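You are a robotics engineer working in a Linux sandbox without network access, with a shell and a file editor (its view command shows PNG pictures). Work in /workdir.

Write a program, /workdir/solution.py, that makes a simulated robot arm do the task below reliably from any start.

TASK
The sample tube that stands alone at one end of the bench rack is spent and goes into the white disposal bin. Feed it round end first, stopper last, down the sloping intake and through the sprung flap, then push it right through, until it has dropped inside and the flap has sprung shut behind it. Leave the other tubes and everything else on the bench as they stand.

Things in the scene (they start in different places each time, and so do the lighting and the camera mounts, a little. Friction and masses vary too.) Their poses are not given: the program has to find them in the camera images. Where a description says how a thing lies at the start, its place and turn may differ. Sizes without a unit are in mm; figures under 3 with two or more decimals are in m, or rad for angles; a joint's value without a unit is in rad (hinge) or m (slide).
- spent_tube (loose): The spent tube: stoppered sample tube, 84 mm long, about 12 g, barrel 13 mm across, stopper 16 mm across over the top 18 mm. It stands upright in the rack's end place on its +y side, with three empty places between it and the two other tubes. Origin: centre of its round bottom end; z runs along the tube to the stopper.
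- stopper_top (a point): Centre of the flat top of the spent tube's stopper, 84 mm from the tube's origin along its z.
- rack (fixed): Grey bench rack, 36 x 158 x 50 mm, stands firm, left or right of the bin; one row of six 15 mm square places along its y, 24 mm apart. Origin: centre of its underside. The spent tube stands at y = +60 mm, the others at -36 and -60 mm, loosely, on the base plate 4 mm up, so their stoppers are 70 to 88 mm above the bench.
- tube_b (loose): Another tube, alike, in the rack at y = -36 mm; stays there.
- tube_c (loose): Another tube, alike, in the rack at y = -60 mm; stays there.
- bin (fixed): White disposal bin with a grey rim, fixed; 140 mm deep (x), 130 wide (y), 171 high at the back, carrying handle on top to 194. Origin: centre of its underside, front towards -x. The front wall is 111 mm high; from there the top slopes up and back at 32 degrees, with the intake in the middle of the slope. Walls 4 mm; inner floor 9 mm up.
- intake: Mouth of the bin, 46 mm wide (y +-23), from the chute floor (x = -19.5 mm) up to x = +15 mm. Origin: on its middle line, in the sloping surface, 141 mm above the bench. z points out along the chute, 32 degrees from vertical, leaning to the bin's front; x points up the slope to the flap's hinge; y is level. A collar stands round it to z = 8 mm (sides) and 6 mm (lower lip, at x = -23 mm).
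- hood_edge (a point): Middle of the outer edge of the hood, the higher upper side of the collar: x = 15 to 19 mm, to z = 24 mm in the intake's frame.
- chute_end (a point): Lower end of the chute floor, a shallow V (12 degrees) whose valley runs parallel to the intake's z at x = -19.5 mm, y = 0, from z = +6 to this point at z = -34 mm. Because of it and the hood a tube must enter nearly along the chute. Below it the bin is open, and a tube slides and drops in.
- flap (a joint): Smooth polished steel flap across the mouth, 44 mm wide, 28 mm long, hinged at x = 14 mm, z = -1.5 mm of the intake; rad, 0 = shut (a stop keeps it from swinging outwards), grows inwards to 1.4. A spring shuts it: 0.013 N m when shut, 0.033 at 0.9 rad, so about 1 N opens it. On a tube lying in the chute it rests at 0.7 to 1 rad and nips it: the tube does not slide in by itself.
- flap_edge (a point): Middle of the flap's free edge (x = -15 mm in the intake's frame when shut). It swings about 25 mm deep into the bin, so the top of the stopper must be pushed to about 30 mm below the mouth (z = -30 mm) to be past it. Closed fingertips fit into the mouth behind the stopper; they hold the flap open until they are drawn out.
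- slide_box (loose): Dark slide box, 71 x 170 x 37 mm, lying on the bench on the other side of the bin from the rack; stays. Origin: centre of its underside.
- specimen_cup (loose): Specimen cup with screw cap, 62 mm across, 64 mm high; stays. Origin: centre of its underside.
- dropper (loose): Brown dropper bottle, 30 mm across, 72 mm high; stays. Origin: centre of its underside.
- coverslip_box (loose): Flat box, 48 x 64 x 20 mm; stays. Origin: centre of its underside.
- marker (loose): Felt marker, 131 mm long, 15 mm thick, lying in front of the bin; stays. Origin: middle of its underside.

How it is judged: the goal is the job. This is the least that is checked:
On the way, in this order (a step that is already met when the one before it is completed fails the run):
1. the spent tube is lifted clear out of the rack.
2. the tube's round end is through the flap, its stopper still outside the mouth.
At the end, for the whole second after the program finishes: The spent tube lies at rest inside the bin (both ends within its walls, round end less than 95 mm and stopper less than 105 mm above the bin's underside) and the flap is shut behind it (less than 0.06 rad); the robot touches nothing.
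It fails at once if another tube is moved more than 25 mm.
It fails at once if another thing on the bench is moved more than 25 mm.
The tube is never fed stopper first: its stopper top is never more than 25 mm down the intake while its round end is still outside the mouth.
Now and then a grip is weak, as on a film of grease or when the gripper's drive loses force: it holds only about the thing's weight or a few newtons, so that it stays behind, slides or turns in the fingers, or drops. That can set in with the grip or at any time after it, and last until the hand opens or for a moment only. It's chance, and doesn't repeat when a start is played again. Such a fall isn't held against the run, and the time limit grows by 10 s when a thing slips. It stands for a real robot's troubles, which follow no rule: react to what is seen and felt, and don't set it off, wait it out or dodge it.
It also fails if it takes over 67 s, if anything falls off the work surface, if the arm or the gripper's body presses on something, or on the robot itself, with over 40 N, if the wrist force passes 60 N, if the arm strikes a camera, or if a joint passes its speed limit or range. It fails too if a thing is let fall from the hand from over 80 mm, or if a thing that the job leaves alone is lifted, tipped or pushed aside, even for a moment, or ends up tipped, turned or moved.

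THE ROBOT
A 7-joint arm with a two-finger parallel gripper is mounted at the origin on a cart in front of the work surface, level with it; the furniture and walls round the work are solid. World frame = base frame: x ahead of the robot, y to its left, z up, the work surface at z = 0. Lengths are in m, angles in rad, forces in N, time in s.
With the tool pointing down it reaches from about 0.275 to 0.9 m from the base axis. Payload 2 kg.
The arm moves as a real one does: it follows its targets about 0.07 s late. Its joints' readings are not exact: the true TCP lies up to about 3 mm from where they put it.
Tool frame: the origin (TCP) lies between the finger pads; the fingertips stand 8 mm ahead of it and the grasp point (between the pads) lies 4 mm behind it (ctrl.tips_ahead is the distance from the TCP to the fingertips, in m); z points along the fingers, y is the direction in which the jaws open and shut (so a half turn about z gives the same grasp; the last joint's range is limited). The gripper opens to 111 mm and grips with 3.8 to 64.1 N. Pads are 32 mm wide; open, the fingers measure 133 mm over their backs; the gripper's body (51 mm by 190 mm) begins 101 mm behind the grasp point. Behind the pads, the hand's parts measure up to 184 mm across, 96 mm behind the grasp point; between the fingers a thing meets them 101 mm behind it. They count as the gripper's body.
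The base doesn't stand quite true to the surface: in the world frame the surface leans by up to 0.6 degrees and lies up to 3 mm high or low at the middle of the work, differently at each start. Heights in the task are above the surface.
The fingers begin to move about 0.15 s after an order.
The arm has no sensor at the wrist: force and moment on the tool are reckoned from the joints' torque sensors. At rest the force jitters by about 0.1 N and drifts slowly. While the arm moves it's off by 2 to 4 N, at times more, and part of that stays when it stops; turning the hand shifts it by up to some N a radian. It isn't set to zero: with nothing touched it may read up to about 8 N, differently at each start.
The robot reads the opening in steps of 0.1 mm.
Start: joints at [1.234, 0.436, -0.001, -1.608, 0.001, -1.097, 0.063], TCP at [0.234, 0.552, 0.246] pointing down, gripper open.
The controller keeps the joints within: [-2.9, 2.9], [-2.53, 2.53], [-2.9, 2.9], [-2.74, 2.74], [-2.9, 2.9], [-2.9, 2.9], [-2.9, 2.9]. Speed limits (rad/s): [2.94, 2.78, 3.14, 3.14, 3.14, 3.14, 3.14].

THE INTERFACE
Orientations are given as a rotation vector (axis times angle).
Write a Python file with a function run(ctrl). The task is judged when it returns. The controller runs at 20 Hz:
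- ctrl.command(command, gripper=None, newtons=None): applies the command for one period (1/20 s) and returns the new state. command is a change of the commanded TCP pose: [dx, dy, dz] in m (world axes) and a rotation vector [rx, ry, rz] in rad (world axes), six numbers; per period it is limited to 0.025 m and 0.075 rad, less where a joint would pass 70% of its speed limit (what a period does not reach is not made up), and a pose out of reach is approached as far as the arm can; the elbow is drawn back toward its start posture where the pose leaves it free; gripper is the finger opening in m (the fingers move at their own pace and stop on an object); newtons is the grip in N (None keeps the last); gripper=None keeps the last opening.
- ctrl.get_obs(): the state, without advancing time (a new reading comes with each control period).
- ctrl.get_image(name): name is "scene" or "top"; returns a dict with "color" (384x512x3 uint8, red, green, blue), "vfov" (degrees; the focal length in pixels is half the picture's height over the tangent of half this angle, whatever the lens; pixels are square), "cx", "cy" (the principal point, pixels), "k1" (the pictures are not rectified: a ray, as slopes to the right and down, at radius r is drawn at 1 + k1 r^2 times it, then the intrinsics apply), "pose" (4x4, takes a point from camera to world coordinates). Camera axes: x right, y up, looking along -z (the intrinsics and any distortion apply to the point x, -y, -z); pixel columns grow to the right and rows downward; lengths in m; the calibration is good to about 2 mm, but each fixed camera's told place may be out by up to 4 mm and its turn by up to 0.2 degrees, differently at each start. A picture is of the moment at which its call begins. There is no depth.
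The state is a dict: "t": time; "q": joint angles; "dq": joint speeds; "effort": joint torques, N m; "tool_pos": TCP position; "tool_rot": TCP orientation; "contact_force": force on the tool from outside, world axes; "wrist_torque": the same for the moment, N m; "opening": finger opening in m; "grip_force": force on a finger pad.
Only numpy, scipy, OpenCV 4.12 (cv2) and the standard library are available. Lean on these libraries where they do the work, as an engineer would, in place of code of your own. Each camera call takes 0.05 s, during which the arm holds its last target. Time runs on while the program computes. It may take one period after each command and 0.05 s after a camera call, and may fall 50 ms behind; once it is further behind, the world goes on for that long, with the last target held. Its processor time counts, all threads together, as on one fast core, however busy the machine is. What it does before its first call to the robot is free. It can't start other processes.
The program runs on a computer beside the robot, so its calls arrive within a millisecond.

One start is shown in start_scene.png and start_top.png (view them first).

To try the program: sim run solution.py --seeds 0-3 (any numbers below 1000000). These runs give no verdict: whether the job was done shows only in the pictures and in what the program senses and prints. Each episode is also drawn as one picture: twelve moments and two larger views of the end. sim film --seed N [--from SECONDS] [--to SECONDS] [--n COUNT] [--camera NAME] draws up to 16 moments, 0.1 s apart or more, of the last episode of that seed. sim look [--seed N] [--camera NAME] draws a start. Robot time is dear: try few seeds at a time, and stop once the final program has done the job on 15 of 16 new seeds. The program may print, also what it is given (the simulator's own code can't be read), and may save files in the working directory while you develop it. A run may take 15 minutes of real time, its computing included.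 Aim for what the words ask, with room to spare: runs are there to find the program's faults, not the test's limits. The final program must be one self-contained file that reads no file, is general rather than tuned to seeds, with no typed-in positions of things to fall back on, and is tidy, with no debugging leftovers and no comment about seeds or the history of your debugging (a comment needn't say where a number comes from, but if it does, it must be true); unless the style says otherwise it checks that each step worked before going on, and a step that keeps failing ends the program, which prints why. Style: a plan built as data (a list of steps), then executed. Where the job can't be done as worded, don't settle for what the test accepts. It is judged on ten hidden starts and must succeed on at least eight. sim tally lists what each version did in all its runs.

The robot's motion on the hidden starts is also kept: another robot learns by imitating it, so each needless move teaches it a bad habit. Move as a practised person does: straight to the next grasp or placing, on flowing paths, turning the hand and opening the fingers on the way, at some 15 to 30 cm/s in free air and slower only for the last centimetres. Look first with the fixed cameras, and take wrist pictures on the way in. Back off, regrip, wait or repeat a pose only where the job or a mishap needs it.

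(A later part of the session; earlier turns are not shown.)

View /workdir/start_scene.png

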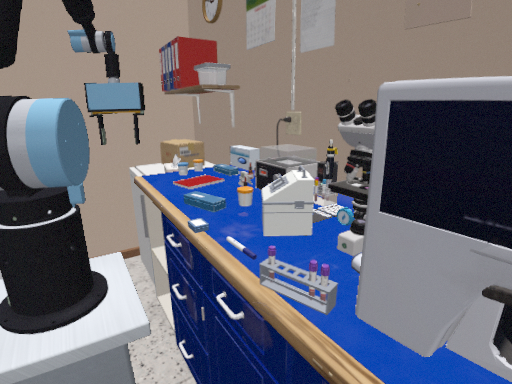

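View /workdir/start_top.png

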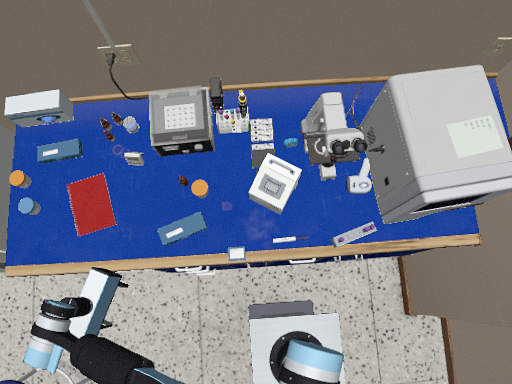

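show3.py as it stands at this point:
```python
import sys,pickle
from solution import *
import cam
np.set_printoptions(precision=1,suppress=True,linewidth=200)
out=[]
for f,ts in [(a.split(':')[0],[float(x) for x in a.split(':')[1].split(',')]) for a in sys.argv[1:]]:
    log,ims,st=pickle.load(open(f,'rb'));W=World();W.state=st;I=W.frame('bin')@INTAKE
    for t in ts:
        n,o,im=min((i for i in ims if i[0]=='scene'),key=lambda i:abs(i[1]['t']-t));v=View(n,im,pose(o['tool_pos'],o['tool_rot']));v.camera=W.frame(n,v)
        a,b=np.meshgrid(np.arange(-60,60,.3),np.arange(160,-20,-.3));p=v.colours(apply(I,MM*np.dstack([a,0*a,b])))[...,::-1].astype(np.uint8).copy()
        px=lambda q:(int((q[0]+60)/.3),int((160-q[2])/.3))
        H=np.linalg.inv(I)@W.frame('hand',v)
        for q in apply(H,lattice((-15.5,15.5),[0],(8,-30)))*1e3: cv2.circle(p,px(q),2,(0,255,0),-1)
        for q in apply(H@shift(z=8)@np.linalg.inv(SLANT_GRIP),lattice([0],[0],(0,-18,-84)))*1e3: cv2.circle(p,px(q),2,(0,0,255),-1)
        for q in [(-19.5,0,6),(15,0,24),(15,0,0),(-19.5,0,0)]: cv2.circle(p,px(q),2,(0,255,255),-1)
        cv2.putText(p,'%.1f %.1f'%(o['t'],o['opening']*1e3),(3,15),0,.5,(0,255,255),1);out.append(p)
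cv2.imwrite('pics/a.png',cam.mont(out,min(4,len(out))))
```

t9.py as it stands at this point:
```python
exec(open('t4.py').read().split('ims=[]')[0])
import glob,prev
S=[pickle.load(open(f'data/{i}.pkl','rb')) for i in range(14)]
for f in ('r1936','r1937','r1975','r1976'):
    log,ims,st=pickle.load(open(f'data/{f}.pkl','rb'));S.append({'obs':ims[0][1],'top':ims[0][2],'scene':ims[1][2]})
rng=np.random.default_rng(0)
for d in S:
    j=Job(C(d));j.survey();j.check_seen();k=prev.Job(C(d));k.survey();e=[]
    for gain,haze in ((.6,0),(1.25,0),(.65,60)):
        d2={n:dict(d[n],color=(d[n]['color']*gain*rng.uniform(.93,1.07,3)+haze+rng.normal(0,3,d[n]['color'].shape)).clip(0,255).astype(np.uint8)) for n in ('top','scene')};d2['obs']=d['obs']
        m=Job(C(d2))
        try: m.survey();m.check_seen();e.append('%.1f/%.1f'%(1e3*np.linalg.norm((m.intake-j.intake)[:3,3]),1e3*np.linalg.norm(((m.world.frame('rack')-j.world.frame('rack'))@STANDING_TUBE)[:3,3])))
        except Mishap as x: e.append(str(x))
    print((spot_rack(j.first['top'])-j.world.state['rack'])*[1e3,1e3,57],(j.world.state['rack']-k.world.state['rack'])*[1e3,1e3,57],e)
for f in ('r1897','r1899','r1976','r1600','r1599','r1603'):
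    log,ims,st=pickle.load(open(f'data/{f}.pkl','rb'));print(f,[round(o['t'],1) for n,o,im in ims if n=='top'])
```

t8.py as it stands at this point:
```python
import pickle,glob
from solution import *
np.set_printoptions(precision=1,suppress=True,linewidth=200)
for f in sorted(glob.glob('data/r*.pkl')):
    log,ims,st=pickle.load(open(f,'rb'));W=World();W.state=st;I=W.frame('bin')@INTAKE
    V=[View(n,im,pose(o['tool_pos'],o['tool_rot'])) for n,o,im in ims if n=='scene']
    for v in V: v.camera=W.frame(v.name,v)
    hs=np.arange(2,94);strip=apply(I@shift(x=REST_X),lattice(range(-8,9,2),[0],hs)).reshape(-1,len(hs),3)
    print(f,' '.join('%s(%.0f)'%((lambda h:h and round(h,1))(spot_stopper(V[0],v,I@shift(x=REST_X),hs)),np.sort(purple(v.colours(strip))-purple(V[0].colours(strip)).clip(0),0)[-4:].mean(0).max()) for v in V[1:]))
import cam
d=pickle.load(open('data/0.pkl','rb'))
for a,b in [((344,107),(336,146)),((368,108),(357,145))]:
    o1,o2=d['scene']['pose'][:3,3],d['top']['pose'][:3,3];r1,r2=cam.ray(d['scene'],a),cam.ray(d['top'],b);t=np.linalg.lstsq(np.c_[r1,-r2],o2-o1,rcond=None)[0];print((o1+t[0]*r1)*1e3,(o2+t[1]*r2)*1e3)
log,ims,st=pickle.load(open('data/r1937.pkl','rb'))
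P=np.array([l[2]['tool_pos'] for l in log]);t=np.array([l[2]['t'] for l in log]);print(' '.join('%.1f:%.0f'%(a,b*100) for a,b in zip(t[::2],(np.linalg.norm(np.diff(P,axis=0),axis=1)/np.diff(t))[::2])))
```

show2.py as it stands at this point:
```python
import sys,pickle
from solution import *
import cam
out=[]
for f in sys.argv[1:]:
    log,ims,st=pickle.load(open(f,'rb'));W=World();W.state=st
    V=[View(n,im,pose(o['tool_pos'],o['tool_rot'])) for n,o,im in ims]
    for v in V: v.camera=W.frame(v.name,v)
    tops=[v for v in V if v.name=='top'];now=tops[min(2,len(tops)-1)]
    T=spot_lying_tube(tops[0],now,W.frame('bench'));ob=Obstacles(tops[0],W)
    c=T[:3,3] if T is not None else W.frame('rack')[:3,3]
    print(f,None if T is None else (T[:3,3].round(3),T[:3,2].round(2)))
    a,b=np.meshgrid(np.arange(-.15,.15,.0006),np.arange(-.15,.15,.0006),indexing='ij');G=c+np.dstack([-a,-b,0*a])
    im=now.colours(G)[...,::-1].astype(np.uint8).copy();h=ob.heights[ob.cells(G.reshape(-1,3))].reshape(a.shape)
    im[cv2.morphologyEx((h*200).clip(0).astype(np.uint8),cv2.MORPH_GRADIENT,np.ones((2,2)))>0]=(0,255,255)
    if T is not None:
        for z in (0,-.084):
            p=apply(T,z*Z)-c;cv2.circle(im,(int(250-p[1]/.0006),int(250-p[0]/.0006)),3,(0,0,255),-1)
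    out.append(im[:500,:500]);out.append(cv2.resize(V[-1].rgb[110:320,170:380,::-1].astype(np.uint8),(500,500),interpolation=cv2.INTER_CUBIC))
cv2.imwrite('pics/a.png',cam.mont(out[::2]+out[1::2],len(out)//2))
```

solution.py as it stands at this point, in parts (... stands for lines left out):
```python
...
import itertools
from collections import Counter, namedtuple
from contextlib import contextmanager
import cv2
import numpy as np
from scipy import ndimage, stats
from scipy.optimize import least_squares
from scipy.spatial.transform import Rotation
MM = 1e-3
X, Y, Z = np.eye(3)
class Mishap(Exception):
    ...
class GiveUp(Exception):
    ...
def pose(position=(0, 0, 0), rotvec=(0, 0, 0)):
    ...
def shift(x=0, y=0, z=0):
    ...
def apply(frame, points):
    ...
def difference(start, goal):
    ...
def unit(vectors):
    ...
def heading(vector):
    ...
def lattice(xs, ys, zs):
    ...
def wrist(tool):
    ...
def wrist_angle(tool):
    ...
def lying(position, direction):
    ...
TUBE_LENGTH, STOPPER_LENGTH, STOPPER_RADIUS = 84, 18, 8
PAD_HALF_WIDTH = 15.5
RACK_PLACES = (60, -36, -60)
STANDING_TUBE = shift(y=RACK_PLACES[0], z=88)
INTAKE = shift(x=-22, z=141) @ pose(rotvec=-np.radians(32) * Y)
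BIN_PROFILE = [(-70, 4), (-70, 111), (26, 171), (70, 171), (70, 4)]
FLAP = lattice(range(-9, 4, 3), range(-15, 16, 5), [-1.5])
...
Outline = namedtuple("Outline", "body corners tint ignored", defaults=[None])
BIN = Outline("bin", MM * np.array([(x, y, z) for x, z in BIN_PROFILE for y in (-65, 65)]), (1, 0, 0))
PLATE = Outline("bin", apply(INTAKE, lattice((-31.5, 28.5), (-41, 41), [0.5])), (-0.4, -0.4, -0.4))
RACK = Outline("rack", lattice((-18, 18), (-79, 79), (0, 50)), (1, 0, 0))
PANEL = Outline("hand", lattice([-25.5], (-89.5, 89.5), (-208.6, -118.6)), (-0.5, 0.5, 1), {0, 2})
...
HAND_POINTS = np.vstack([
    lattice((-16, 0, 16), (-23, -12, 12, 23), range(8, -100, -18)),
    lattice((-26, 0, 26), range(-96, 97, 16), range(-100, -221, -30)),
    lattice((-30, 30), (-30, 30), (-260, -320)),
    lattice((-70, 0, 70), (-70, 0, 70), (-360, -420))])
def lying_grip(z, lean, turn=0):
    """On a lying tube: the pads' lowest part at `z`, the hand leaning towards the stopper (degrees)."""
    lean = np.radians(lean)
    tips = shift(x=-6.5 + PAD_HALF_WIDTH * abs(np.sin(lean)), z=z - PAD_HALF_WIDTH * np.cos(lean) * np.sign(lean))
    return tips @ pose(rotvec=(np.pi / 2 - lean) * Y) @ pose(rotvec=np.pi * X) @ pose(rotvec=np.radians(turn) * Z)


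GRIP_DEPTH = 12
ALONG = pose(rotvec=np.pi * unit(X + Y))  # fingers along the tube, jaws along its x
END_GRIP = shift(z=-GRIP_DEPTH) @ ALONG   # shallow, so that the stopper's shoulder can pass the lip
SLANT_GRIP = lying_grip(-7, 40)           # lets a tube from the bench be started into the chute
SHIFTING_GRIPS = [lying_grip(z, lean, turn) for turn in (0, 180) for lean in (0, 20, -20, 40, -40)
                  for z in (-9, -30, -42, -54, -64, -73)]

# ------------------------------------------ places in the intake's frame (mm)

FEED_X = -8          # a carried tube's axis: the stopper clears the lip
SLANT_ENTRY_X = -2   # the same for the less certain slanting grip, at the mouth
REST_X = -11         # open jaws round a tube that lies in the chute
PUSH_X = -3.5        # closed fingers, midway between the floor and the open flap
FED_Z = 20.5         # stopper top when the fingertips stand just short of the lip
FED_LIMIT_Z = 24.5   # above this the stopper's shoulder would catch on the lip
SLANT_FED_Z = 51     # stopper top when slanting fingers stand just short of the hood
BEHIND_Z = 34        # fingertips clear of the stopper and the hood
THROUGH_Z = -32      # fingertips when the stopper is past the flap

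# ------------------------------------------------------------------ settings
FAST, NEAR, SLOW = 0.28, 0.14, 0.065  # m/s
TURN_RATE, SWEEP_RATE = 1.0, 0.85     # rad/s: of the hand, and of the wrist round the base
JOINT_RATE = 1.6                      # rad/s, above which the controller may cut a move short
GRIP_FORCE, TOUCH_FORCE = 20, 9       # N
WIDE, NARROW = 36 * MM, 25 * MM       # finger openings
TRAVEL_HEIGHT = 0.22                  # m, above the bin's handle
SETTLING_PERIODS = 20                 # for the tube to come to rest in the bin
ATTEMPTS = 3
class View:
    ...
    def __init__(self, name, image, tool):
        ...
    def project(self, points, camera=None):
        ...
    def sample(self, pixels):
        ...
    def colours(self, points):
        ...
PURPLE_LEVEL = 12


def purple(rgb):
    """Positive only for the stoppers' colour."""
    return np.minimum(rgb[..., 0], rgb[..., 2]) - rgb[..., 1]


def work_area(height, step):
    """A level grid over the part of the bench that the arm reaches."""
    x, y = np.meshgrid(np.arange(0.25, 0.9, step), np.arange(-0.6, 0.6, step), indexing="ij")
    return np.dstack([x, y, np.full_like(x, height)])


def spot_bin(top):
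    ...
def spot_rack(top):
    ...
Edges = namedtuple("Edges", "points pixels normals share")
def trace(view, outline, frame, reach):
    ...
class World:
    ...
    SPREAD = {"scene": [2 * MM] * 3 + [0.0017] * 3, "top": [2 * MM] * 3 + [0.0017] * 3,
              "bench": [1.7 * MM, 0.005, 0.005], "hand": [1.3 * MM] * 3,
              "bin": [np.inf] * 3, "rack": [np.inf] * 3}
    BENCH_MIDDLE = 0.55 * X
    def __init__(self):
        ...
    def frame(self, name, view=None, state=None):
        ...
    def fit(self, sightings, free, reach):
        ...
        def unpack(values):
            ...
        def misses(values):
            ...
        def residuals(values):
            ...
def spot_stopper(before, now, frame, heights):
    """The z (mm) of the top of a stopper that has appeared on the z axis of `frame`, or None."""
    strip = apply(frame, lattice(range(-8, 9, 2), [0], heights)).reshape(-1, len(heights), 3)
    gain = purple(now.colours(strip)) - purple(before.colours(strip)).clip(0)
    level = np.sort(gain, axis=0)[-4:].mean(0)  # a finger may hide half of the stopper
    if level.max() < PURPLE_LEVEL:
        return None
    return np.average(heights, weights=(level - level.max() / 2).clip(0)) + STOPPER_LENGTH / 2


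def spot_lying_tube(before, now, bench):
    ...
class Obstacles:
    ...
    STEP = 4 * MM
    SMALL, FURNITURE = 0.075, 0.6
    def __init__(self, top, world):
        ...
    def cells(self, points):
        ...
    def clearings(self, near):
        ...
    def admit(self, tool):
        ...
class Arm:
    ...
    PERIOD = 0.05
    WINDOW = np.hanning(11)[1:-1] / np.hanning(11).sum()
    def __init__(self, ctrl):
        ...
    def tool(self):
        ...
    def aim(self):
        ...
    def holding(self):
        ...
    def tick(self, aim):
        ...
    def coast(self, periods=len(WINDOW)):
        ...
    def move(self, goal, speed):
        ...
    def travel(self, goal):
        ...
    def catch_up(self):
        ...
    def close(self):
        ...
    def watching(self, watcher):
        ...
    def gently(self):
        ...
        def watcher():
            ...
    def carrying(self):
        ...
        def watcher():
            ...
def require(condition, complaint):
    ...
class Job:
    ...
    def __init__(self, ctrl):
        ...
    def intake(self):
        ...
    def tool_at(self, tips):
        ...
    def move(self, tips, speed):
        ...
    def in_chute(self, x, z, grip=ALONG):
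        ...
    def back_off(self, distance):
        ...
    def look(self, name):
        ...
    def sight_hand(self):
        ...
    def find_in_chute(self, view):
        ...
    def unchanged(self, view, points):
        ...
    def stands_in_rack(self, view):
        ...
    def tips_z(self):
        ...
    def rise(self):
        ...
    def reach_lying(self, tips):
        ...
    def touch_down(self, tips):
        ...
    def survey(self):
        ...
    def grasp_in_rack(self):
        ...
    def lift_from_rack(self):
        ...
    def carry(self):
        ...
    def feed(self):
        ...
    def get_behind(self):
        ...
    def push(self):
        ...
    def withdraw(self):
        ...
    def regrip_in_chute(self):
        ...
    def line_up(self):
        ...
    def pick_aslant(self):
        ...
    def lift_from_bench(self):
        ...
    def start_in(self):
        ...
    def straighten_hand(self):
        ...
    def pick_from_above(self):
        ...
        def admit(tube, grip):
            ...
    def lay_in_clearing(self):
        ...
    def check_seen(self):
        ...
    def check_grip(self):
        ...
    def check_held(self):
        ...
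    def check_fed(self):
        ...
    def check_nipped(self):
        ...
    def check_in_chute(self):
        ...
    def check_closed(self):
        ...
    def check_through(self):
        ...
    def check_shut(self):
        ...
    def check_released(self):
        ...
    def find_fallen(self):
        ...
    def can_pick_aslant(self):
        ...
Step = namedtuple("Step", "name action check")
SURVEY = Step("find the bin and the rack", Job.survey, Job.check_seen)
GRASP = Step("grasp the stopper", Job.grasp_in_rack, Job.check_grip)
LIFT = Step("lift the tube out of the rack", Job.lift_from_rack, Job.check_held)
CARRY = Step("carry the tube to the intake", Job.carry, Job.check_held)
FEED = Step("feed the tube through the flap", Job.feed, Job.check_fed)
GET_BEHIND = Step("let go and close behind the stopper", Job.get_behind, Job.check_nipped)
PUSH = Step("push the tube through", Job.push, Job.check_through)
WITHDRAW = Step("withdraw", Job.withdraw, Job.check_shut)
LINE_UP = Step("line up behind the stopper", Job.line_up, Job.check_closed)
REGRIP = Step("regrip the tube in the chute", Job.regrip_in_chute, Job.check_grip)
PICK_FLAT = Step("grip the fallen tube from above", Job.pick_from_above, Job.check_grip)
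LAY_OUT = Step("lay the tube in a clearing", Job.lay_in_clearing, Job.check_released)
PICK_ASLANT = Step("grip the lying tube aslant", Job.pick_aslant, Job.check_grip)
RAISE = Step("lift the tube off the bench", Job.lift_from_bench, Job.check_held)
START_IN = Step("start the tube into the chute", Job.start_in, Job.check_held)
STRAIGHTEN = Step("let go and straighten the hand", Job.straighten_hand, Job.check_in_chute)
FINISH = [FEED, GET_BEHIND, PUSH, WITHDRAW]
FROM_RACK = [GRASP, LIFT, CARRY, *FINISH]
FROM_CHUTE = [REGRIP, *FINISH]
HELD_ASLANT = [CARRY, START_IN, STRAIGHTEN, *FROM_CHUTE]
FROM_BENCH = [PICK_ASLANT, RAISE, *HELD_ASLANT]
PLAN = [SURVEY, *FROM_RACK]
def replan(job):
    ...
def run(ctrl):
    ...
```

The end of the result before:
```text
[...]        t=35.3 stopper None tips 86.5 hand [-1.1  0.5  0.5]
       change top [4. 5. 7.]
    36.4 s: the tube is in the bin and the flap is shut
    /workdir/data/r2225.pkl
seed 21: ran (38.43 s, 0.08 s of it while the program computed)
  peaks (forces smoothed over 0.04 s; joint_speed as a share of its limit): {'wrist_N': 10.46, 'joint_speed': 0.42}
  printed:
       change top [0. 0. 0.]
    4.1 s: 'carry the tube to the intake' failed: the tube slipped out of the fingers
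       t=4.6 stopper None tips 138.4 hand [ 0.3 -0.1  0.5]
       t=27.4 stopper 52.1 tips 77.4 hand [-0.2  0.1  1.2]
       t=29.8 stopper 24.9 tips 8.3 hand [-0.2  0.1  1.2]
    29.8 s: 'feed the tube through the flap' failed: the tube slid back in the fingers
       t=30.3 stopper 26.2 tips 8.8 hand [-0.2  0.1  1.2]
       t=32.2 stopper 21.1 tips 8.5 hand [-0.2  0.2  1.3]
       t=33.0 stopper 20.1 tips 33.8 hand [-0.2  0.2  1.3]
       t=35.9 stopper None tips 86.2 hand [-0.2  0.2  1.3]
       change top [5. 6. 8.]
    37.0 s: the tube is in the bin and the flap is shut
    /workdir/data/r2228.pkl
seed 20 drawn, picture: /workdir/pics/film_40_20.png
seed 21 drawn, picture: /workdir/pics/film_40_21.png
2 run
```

```bash
cd /workdir; python3 t7.py r2164 r2183 r2202 r1557 r1936 r1937 | cut -c1-110; cp pics/a.png pics/b.png; python3 show3.py data/r2164.pkl:7.5,9.1,9.9 data/r2228.pkl:27.4,29.8,30.3,32.2,33; python3 - <<'E'
import pickle,numpy as np
from solution import *
np.set_printoptions(precision=1,suppress=True,linewidth=200)
log,ims,st=pickle.load(open('data/r2228.pkl','rb'));W=World();W.state=st;I=np.linalg.inv(W.frame('bin')@INTAKE)
F=np.array([l[2]['contact_force'] for l in log])
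for i in range(4,len(log)):
    if np.linalg.norm(F[i]-F[i-4])>4.5: o=log[i][2];print(round(o['t'],2),F[i]-F[i-4],o['tool_pos']*1e3,apply(I,o['tool_pos'])*1e3,log[i][1],round(o['opening']*1e3,1))
E
```

View /workdir/pics/a.png

```text
r2164 stopper vs model [-1.3  2.9] tips at close [ -0.1  -0.2 -12.6] in hand [1.  5.1] open [0.7, 2.1, 6.1, 15
r2183 stopper vs model [ 0.  -1.1] tips at close [ -0.    0.1 -12.1] in hand [ 1.7 -0. ] open [15.1] grip 20.0
r2202 stopper vs model [-0.1 -1.6] tips at close [  0.    0.4 -12. ] in hand [-1.5  0.6] open [15.2, 15.4] gri
r1557 stopper vs model [-1.4  7.5] tips at close [ -0.2   0.3 -10.6] in hand [-6.   8.6] open [0.7, 2.1, 6.1, 
r1936 stopper vs model [0.2 2.9] tips at close [ -0.   -0.1 -12.7] in hand [-3.1 12.6] open [0.7, 2.1, 6.1, 15
r1937 stopper vs model [-0.1  1.7] tips at close [ -0.1   0.3 -12.2] in hand [3.7 6.4] open [0.7, 2.1, 6.1, 15
32.33 [-6.6  2.9  8. ] [611.6 166.3 148.6] [-9.2 -0.1 15. ] 0.025 15.1
32.38 [-4.8  2.6  3.9] [611.6 166.3 148.7] [-9.2 -0.1 15.1] 0.025 15.1
32.53 [ 8.  -3.7 -7.1] [612.2 165.5 149.8] [-7.8 -0.4 15.5] 0.025 23.4
32.58 [ 6.  -3.7 -3.8] [612.1 165.4 150.2] [-7.7 -0.5 15.8] 0.025 24.4
32.63 [ 4.1 -3.  -0.1] [611.7 166.  150.3] [-8.2 -0.3 16.3] 0.025 24.8
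```

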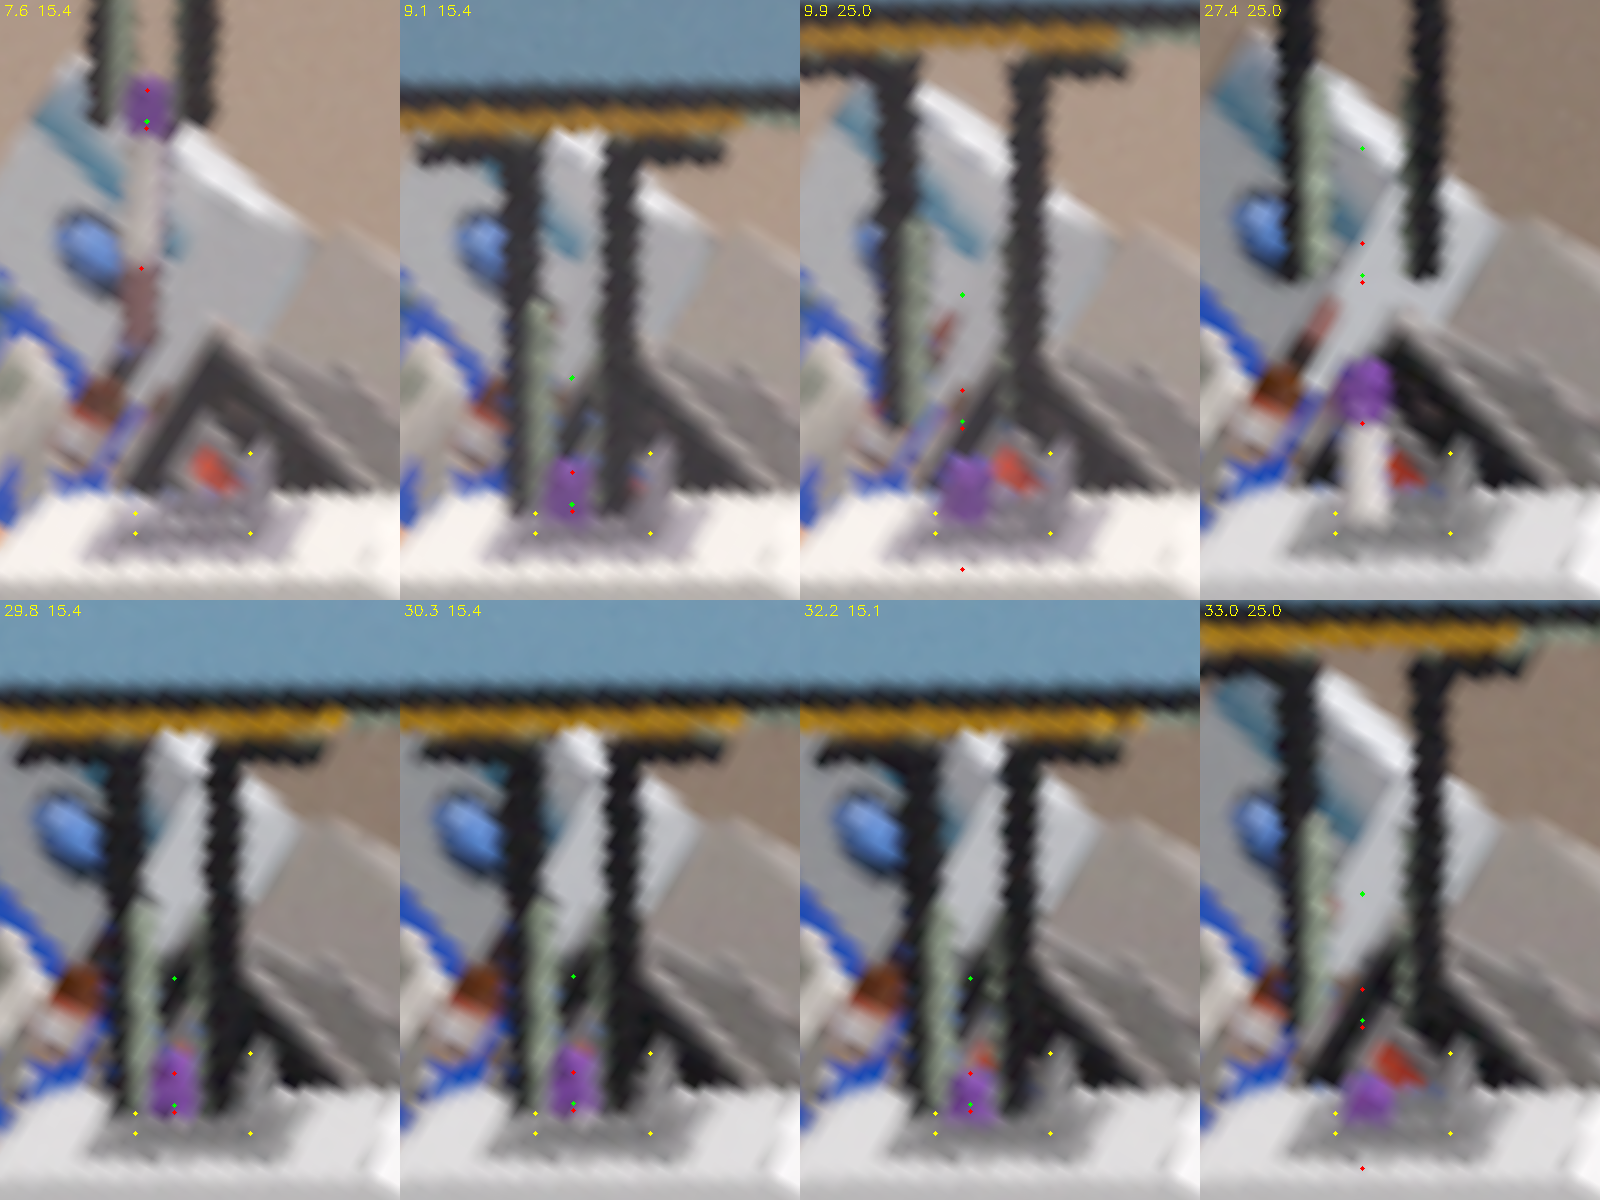

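```bash
cd /workdir; sed -i 's/^GRIP_DEPTH = 12$/GRIP_DEPTH = 11/; s/^FED_Z = 20.5         #/FED_Z = 20           #/' solution.py; grep -n '^GRIP_DEPTH\|^FED_' solution.py; sim run solution.py --seeds 100-107
```

```text
121:GRIP_DEPTH = 11
134:FED_Z = 20           # stopper top when the fingertips stand just short of the lip
135:FED_LIMIT_Z = 24.5   # above this the stopper's shoulder would catch on the lip
seed 100: ran (15.09 s, 0.09 s of it while the program computed)
  peaks (forces smoothed over 0.04 s; joint_speed as a share of its limit): {'wrist_N': 3.76, 'joint_speed': 0.17}
  printed:
    6.2 s: 'feed the tube through the flap' failed: the tube slid back in the fingers
    8.2 s: 'regrip the tube in the chute' failed: the fingers missed the tube
    13.8 s: the tube is in the bin and the flap is shut
seed 101: ran (13.52 s, 0.12 s of it while the program computed)
  peaks (forces smoothed over 0.04 s; joint_speed as a share of its limit): {'wrist_N': 2.94, 'joint_speed': 0.43}
  printed:
    12.2 s: the tube is in the bin and the flap is shut
seed 102: ran (13.65 s, 0.1 s of it while the program computed)
  peaks (forces smoothed over 0.04 s; joint_speed as a share of its limit): {'wrist_N': 2.66, 'joint_speed': 0.36}
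  printed:
    12.3 s: the tube is in the bin and the flap is shut
seed 103: ran (12.57 s, 0.12 s of it while the program computed)
  peaks (forces smoothed over 0.04 s; joint_speed as a share of its limit): {'wrist_N': 4.58, 'joint_speed': 0.24}
  printed:
    11.3 s: the tube is in the bin and the flap is shut
seed 104: ran (12.27 s, 0.12 s of it while the program computed)
  peaks (forces smoothed over 0.04 s; joint_speed as a share of its limit): {'wrist_N': 2.67, 'joint_speed': 0.19}
  printed:
    11.0 s: the tube is in the bin and the flap is shut
seed 105: ran (13.92 s, 0.12 s of it while the program computed)
  peaks (forces smoothed over 0.04 s; joint_speed as a share of its limit): {'wrist_N': 2.9, 'joint_speed': 0.34}
  printed:
    12.6 s: the tube is in the bin and the flap is shut
seed 106: ran (12.63 s, 0.23 s of it while the program computed)
  peaks (forces smoothed over 0.04 s; joint_speed as a share of its limit): {'wrist_N': 4.36, 'joint_speed': 0.22}
  printed:
    11.3 s: the tube is in the bin and the flap is shut
seed 107: ran (13.76 s, 0.11 s of it while the program computed)
  peaks (forces smoothed over 0.04 s; joint_speed as a share of its limit): {'wrist_N': 4.19, 'joint_speed': 0.42}
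  printed:
    12.5 s: the tube is in the bin and the flap is shut
seed 100 drawn, picture: /workdir/pics/film_48_100.png
seed 101 drawn, picture: /workdir/pics/film_48_101.png
seed 102 drawn, picture: /workdir/pics/film_48_102.png
seed 103 drawn, picture: /workdir/pics/film_48_103.png
seed 104 drawn, picture: /workdir/pics/film_48_104.png
seed 105 drawn, picture: /workdir/pics/film_48_105.png
seed 106 drawn, picture: /workdir/pics/film_48_106.png
seed 107 drawn, picture: /workdir/pics/film_48_107.png
8 run
```

```bash
cd /workdir; sim film --seed 100 --from 4.6 --to 10.6 --n 16 --camera scene
```

View /workdir/pics/film_48_100.png

```text
picture: /workdir/pics/part_3_100.png
```

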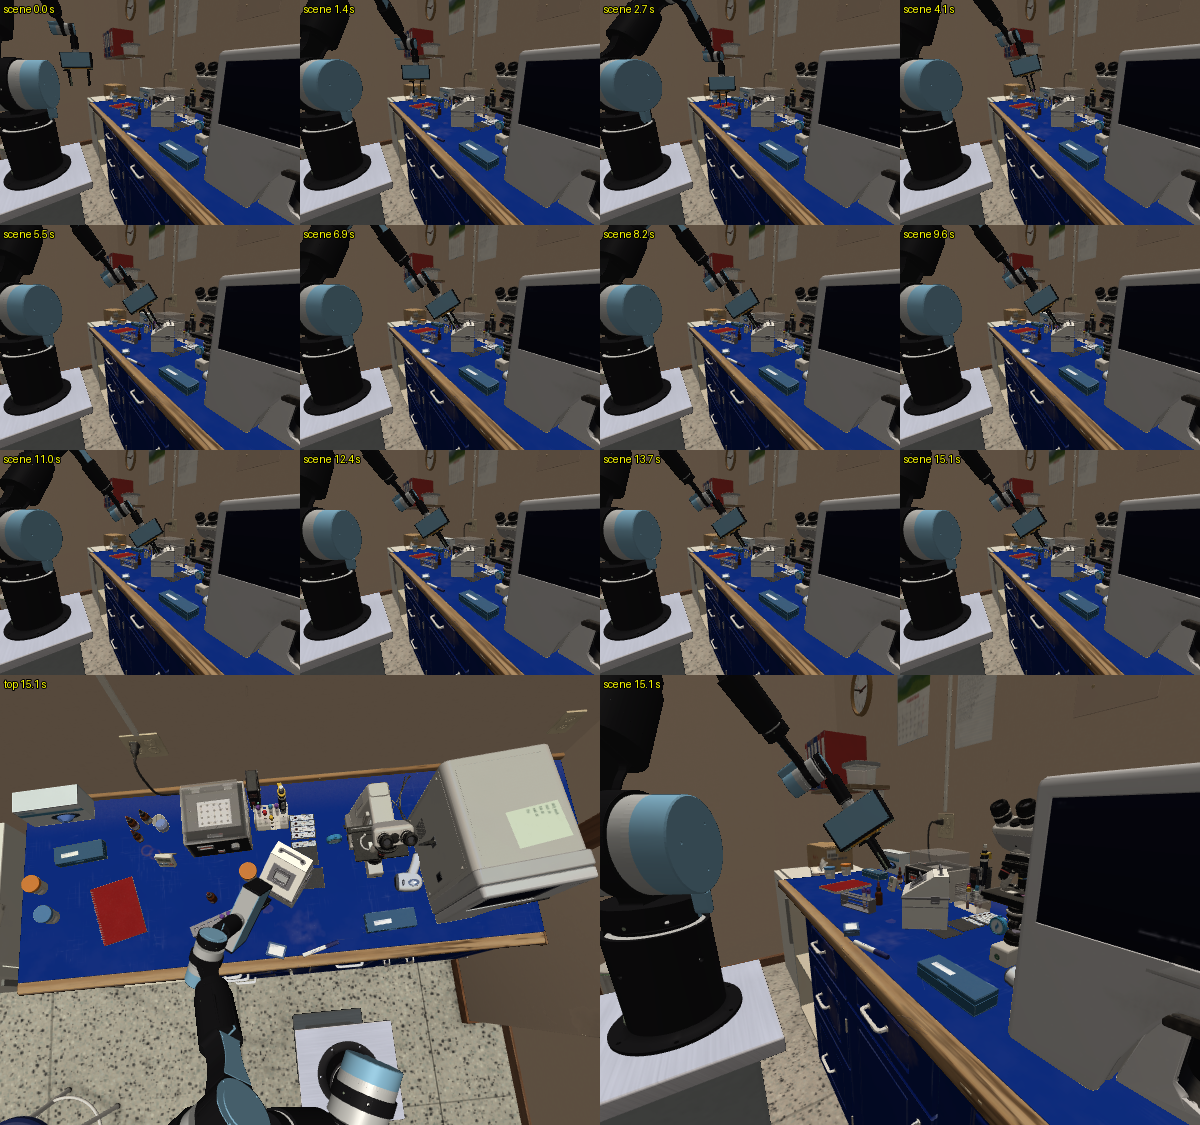

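```bash
cd /workdir; cat solution.py rec.py > try.py; sim run try.py --seeds 100 | tee o.txt; f=$(grep -o 'data/r[0-9]*.pkl' o.txt); python3 show3.py $f:0,4.7,6.2,6.7,8.7,7.1,10,13
```

View /workdir/pics/a.png

```text
seed 100: ran (15.21 s, 0.11 s of it while the program computed)
  peaks (forces smoothed over 0.04 s; joint_speed as a share of its limit): {'wrist_N': 3.71, 'joint_speed': 0.17}
  printed:
       change top [0. 0. 0.]
       t=6.2 stopper 25.6 tips 9.6 hand [ 0.2 -0.1  1. ]
    6.2 s: 'feed the tube through the flap' failed: the tube slid back in the fingers
       t=6.7 stopper 25.6 tips 9.5 hand [ 0.2 -0.1  1. ]
    8.3 s: 'regrip the tube in the chute' failed: the fingers missed the tube
       t=8.7 stopper 16.4 tips 15.0 hand [ 0.2 -0.1  1. ]
       t=12.7 stopper None tips 86.6 hand [ 0.2 -0.1  1. ]
       change top [1. 2. 3.]
    13.8 s: the tube is in the bin and the flap is shut
    /workdir/data/r2495.pkl
seed 100 drawn, picture: /workdir/pics/film_49_100.png
1 run
```

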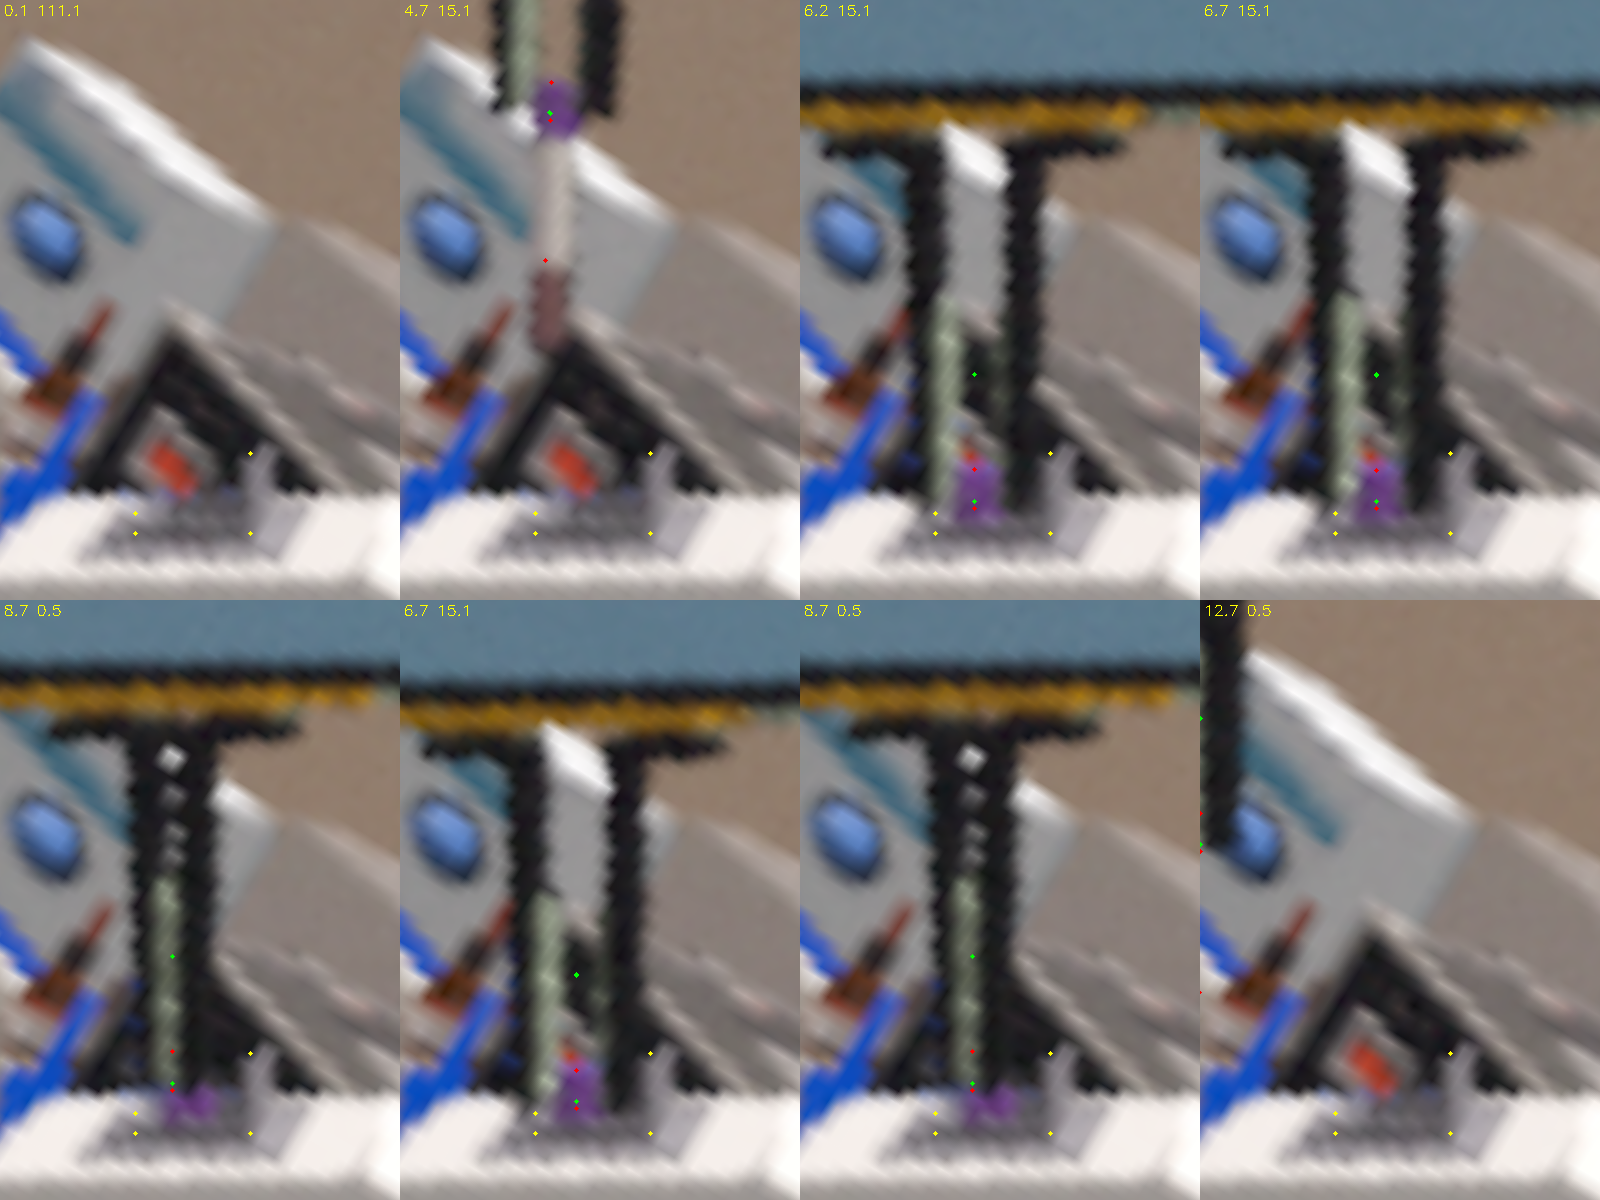

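```bash
cd /workdir; cat > t10.py <<'E'
import pickle,glob
from solution import *
np.set_printoptions(precision=1,suppress=True,linewidth=200)
def p2(c,k): r,g,b=np.moveaxis(c,-1,0);return np.minimum(r,b)-g-k*(r-b).clip(0)
def est(before,now,F,hs,k,mode,sub=1):
    strip=apply(F,lattice(range(-8,9,2),[0],hs)).reshape(-1,len(hs),3)
    g=p2(now.colours(strip),k)-sub*p2(before.colours(strip),k).clip(0);l=np.sort(g,0)[-4:].mean(0)
    if l.max()<12: return np.nan
    if mode=='cen': return np.average(hs,weights=(l-l.max()/2).clip(0))+9
    lab,_=ndimage.label(l>l.max()*.45);m=lab==lab[l.argmax()]
    if mode=='mid': return hs[m].mean()+9
    return hs[m].max()+.5
VAR=[(0,'cen'),(1,'cen'),(2,'cen'),(0,'mid'),(1,'mid'),(2,'mid'),(0,'top'),(.5,'top'),(1,'top'),(2,'top')];E=[];E2=[]
for f in sorted(glob.glob('data/r*.pkl')):
    log,ims,st=pickle.load(open(f,'rb'));W=World();W.state=st;I=W.frame('bin')@INTAKE;ref=None
    S=[(View(n,im,pose(o['tool_pos'],o['tool_rot'])),o) for n,o,im in ims if n=='scene'];B=S[0][0]
    for v,o in S: v.camera=W.frame(v.name,v)
    for i,(v,o) in enumerate(S):
        H=np.linalg.inv(I)@W.frame('hand',v)@shift(z=8);tz=H[2,3]*1e3
        if not(.013<o['opening']<.016 and H[2,2]<-.99): ref=None;continue
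        if tz>80: ref=est(B,v,W.frame('hand',v)@shift(z=8)@np.linalg.inv(ALONG),np.arange(-20,30),1,'mid')
        elif tz<12 and ref is not None and f not in('data/r1576.pkl','data/r2183.pkl'):
            e=np.array([est(B,v,I@shift(x=-11),np.arange(2,94),*a) for a in VAR])-tz-ref;print(f,'depth %.1f'%ref,e);E.append(e);ref=None
            if S[i+1][1]['opening']>.02 or S[i+1][1]['opening']<.01:E2.append(np.array([est(B,S[i+1][0],I@shift(x=-11),np.arange(2,94),*a) for a in VAR])-(e+0)[0]*0-tz-(est(B,v,I@shift(x=-11),np.arange(2,94),0,'cen')-tz-e[0]))
print(VAR)
for A in (E,E2): print(np.nanmean(A,0),'\n',np.nanstd(A,0),'\n',np.nanmax(A,0),'\n')
E
python3 t10.py
```

```text
data/r1277.pkl depth 10.0 [1.8 1.8 1.9 2.  2.  2.  1.5 1.5 1.5 1.5]
data/r1278.pkl depth 10.0 [2.  2.  2.  0.9 0.9 0.9 1.4 1.4 1.4 1.4]
data/r1434.pkl depth 4.5 [4.2 4.3 4.3 3.4 3.4 3.4 1.4 1.4 1.4 1.4]
data/r1435.pkl depth 9.5 [1.5 1.5 1.5 1.5 1.5 1.5 1.5 1.5 1.5 1.5]
data/r1436.pkl depth 10.0 [1.4 1.4 1.3 1.3 1.3 1.3 2.8 2.8 2.8 2.8]
data/r1437.pkl depth 12.5 [ 0.3  0.5  0.5 -0.   0.5  0.5  0.5  0.5  0.5  0.5]
data/r1557.pkl depth 8.5 [2.7 2.7 2.8 1.3 1.3 1.3 2.3 2.3 2.3 2.3]
data/r1796.pkl depth 19.0 [0.5 0.5 0.5 0.5 0.5 0.5 2.  2.  2.  2. ]
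data/r1797.pkl depth 18.5 [ 0.4  0.4  0.3 -0.5 -0.  -0.   2.   2.   2.   2. ]
data/r1798.pkl depth 22.0 [-0.5 -0.5 -0.5 -1.2 -1.2 -1.2 -0.2 -0.2 -0.2 -0.2]
data/r1936.pkl depth 10.5 [1.9 1.9 1.9 0.4 0.4 0.4 1.9 1.9 1.9 1.9]
data/r1937.pkl depth 13.5 [-0.7 -0.7 -0.7 -0.8 -0.8 -0.8  0.2  0.2  0.2  0.2]
data/r2164.pkl depth 13.0 [1.7 2.  2.  0.4 0.4 0.4 0.9 0.9 0.9 0.9]
data/r2202.pkl depth 16.0 [ 0.5  0.5  0.5 -0.1 -0.1 -0.1 -0.1 -0.1 -0.1 -0.1]
data/r2495.pkl depth 10.0 [6.1 4.9 4.6 6.4 2.4 2.4 2.9 1.9 1.9 1.9]
[(0, 'cen'), (1, 'cen'), (2, 'cen'), (0, 'mid'), (1, 'mid'), (2, 'mid'), (0, 'top'), (0.5, 'top'), (1, 'top'), (2, 'top')]
[1.6 1.5 1.5 1.  0.8 0.8 1.4 1.3 1.3 1.3] 
 [1.7 1.5 1.5 1.8 1.2 1.2 1.  0.9 0.9 0.9] 
 [6.1 4.9 4.6 6.4 3.4 3.4 2.9 2.8 2.8 2.8] 

[0.8 0.9 0.9 0.3 0.3 0.3 0.6 0.6 0.6 0.6] 
 [1.4 1.3 1.3 1.2 1.2 1.2 1.4 1.3 1.3 1.3] 
 [2.5 2.5 2.5 2.  2.  2.  3.  2.  2.  2. ]
```

```bash
cd /workdir; cp solution.py prev.py; python3 - <<'E'
exec(open('ed.py').read())
between('''    """Positive only for the stoppers' colour."""''',"def work_area",'''    """Positive for the stoppers' colour, but not for blue, grey or red."""
    red, green, blue = np.moveaxis(rgb, -1, 0)
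    return np.minimum(red, blue) - green - (red - blue).clip(0)


''')
rep('''    return np.average(heights, weights=(level - level.max() / 2).clip(0)) + STOPPER_LENGTH / 2
''','''    runs, _ = ndimage.label(level > 0.45 * level.max())
    return heights[runs == runs[level.argmax()]].max() - 0.5
''')
rep("FED_LIMIT_Z = 24.5   #","FED_LIMIT_Z = 24     #")
save()
E
OMP_NUM_THREADS=1 python3 t9.py | cut -c1-120 | head -18; python3 t8.py | grep data | sed 's/None([-0-9]*)/-/g'; python3 show2.py data/r1600.pkl data/r1603.pkl data/r1599.pkl data/r1976.pkl data/r2225.pkl data/r2228.pkl; sim run solution.py --seeds 200-207
```

```text
[-1.04  0.75  0.44] [0. 0. 0.] ['0.1/0.1', '0.6/0.6', '0.0/0.2']
[ 0.09 -0.57  0.4 ] [0. 0. 0.] ['0.2/0.1', '0.5/0.3', '0.2/0.2']
[-0.99  1.05 -0.3 ] [0. 0. 0.] ['0.1/0.1', '0.5/0.5', '0.0/0.1']
[-0.22  2.44  0.7 ] [0. 0. 0.] ['0.1/0.1', '0.3/0.2', '0.0/0.1']
[ 0.5   1.25 -0.91] [0. 0. 0.] ['0.1/0.1', '0.2/0.1', '0.1/0.3']
[-1.39 -1.64 -1.11] [0. 0. 0.] ['0.2/0.2', '0.6/0.5', '0.1/0.1']
[-0.34 -1.63 -0.48] [0. 0. 0.] ['0.1/0.2', '0.5/1.8', '0.0/0.1']
[-1.65 -1.13  0.  ] [0. 0. 0.] ['0.2/0.1', '0.3/0.2', '0.2/0.2']
[-1.78 -1.69  0.79] [0. 0. 0.] ['0.1/0.2', '0.2/0.1', '0.2/0.3']
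[ 0.56 -2.45  0.3 ] [0. 0. 0.] ['0.1/0.1', '0.4/0.4', '0.1/0.0']
[-0.66 -0.81  0.15] [0. 0. 0.] ['0.1/0.1', '0.2/0.2', '0.1/0.2']
[-1.6  -0.04  0.05] [0. 0. 0.] ['0.1/0.8', '0.1/0.1', '0.2/0.4']
[-0.69  2.33  0.68] [0. 0. 0.] ['0.1/0.2', '0.3/0.2', '0.1/0.1']
[ 0.63  0.81 -0.02] [0. 0. 0.] ['0.1/0.1', '0.2/0.2', '0.1/0.1']
[-1.45 -2.73 -0.36] [0. 0. 0.] ['0.1/0.3', '0.2/0.5', '0.0/0.4']
[-1.41 -3.26 -0.42] [0. 0. 0.] ['0.1/0.3', '0.7/0.7', '0.1/0.3']
[ 0.34 -0.41 -0.23] [0. 0. 0.] ['0.2/0.3', '0.7/0.6', '0.1/0.1']
[-1.62 -2.63 -0.69] [0. 0. 0.] ['0.4/0.5', '0.5/1.2', '0.3/0.3']
data/r1277.pkl - - - - - 92.5(34) 57.5(31) 19.5(33) 19.5(35) 19.5(35) - -
data/r1278.pkl - - - - - 92.5(45) 58.5(44) 19.5(44) 19.5(43) 19.5(45) - -
data/r1434.pkl - - 15.5(36) 13.5(40) - -
data/r1435.pkl - - 19.5(42) 19.5(48) - -
data/r1436.pkl - - 21.5(46) 19.5(47) - -
data/r1437.pkl - - 21.5(32) 19.5(41) - -
data/r1557.pkl - - - 58.5(14) 21.5(36) 20.5(35) - -
data/r1576.pkl - - 82.5(40) 82.5(37) 20.5(37) 19.5(41) - -
data/r1599.pkl - - -
data/r1600.pkl - - -
data/r1603.pkl - - - 90.5(41) - 89.5(39) - 89.5(39)
data/r1796.pkl - - 30.5(42) 29.5(41) 12.5(40) - -
data/r1797.pkl - - 29.5(44) 29.5(47) 15.5(46) - -
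data/r1798.pkl - - 30.5(39) 29.5(42) 14.5(38) - -
data/r1897.pkl - - - 49.5(40) 22.5(42) 20.5(42) - -
data/r1899.pkl - - - 47.5(33) 19.5(28) 18.5(29) - -
data/r1936.pkl - - - - 21.5(31) 21.5(30) - -
data/r1937.pkl - - - - 22.5(46) 20.5(52) - -
data/r1975.pkl - 46.5(17) - -
data/r1976.pkl - - - - 51.5(54) 21.5(53) 20.5(54) - -
data/r2164.pkl - - - - 21.5(39) 21.5(44) - -
data/r2183.pkl - - 82.5(50) 82.5(49) 23.5(45) 21.5(49) - -
data/r2202.pkl - - 92.5(32) - 25.5(44) 25.5(42) 17.5(43) 17.5(46) - -
data/r2225.pkl - - - 46.5(50) 18.5(52) 19.5(51) - -
data/r2228.pkl - - - 50.5(48) 24.5(49) 24.5(51) 18.5(46) 16.5(50) - -
data/r2495.pkl - - 20.5(53) 20.5(52) 10.5(34) - -
data/r1600.pkl (array([0.557, 0.133, 0.008]), array([ 0.12, -0.99,  0.  ]))
data/r1603.pkl (array([0.563, 0.023, 0.009]), array([0.6, 0.8, 0. ]))
data/r1599.pkl (array([0.469, 0.158, 0.008]), array([-0.33,  0.95,  0.  ]))
data/r1976.pkl (array([0.454, 0.139, 0.009]), array([-0.96,  0.29,  0.  ]))
data/r2225.pkl (array([0.526, 0.171, 0.008]), array([ 0.37, -0.93,  0.  ]))
data/r2228.pkl (array([0.58 , 0.222, 0.008]), array([ 0.28, -0.96,  0.  ]))
seed 200: ran (12.44 s, 0.14 s of it while the program computed)
  peaks (forces smoothed over 0.04 s; joint_speed as a share of its limit): {'wrist_N': 3.68, 'joint_speed': 0.19}
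  printed:
    11.1 s: the tube is in the bin and the flap is shut
seed 201: ran (12.17 s, 0.17 s of it while the program computed)
  peaks (forces smoothed over 0.04 s; joint_speed as a share of its limit): {'wrist_N': 2.93, 'joint_speed': 0.22}
  printed:
    10.9 s: the tube is in the bin and the flap is shut
seed 202: ran (13.69 s, 0.14 s of it while the program computed)
  peaks (forces smoothed over 0.04 s; joint_speed as a share of its limit): {'wrist_N': 2.84, 'joint_speed': 0.39}
  printed:
    12.4 s: the tube is in the bin and the flap is shut
seed 203: ran (12.2 s, 0.1 s of it while the program computed)
  peaks (forces smoothed over 0.04 s; joint_speed as a share of its limit): {'wrist_N': 2.48, 'joint_speed': 0.19}
  printed:
    10.9 s: the tube is in the bin and the flap is shut
seed 204: ran (14.77 s, 0.17 s of it while the program computed)
  peaks (forces smoothed over 0.04 s; joint_speed as a share of its limit): {'wrist_N': 2.67, 'joint_speed': 0.24}
  printed:
    3.2 s: 'lift the tube out of the rack' failed: the tube slipped out of the fingers
    13.5 s: the tube is in the bin and the flap is shut
seed 205: ran (12.25 s, 0.15 s of it while the program computed)
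  peaks (forces smoothed over 0.04 s; joint_speed as a share of its limit): {'wrist_N': 2.45, 'joint_speed': 0.18}
  printed:
    10.9 s: the tube is in the bin and the flap is shut
seed 206: ran (13.56 s, 0.11 s of it while the program computed)
  peaks (forces smoothed over 0.04 s; joint_speed as a share of its limit): {'wrist_N': 2.74, 'joint_speed': 0.36}
  printed:
    12.3 s: the tube is in the bin and the flap is shut
seed 207: ran (16.55 s, 0.1 s of it while the program computed)
  peaks (forces smoothed over 0.04 s; joint_speed as a share of its limit): {'wrist_N': 2.73, 'joint_speed': 0.46}
  printed:
    7.5 s: 'feed the tube through the flap' failed: the tube slid back in the fingers
    9.6 s: 'feed the tube through the flap' failed: the tube slipped out of the fingers
    15.2 s: the tube is in the bin and the flap is shut
seed 200 drawn, picture: /workdir/pics/film_57_200.png
seed 201 drawn, picture: /workdir/pics/film_57_201.png
seed 202 drawn, picture: /workdir/pics/film_57_202.png
seed 203 drawn, picture: /workdir/pics/film_57_203.png
seed 204 drawn, picture: /workdir/pics/film_57_204.png
seed 205 drawn, picture: /workdir/pics/film_57_205.png
seed 206 drawn, picture: /workdir/pics/film_57_206.png
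seed 207 drawn, picture: /workdir/pics/film_57_207.png
8 run
```

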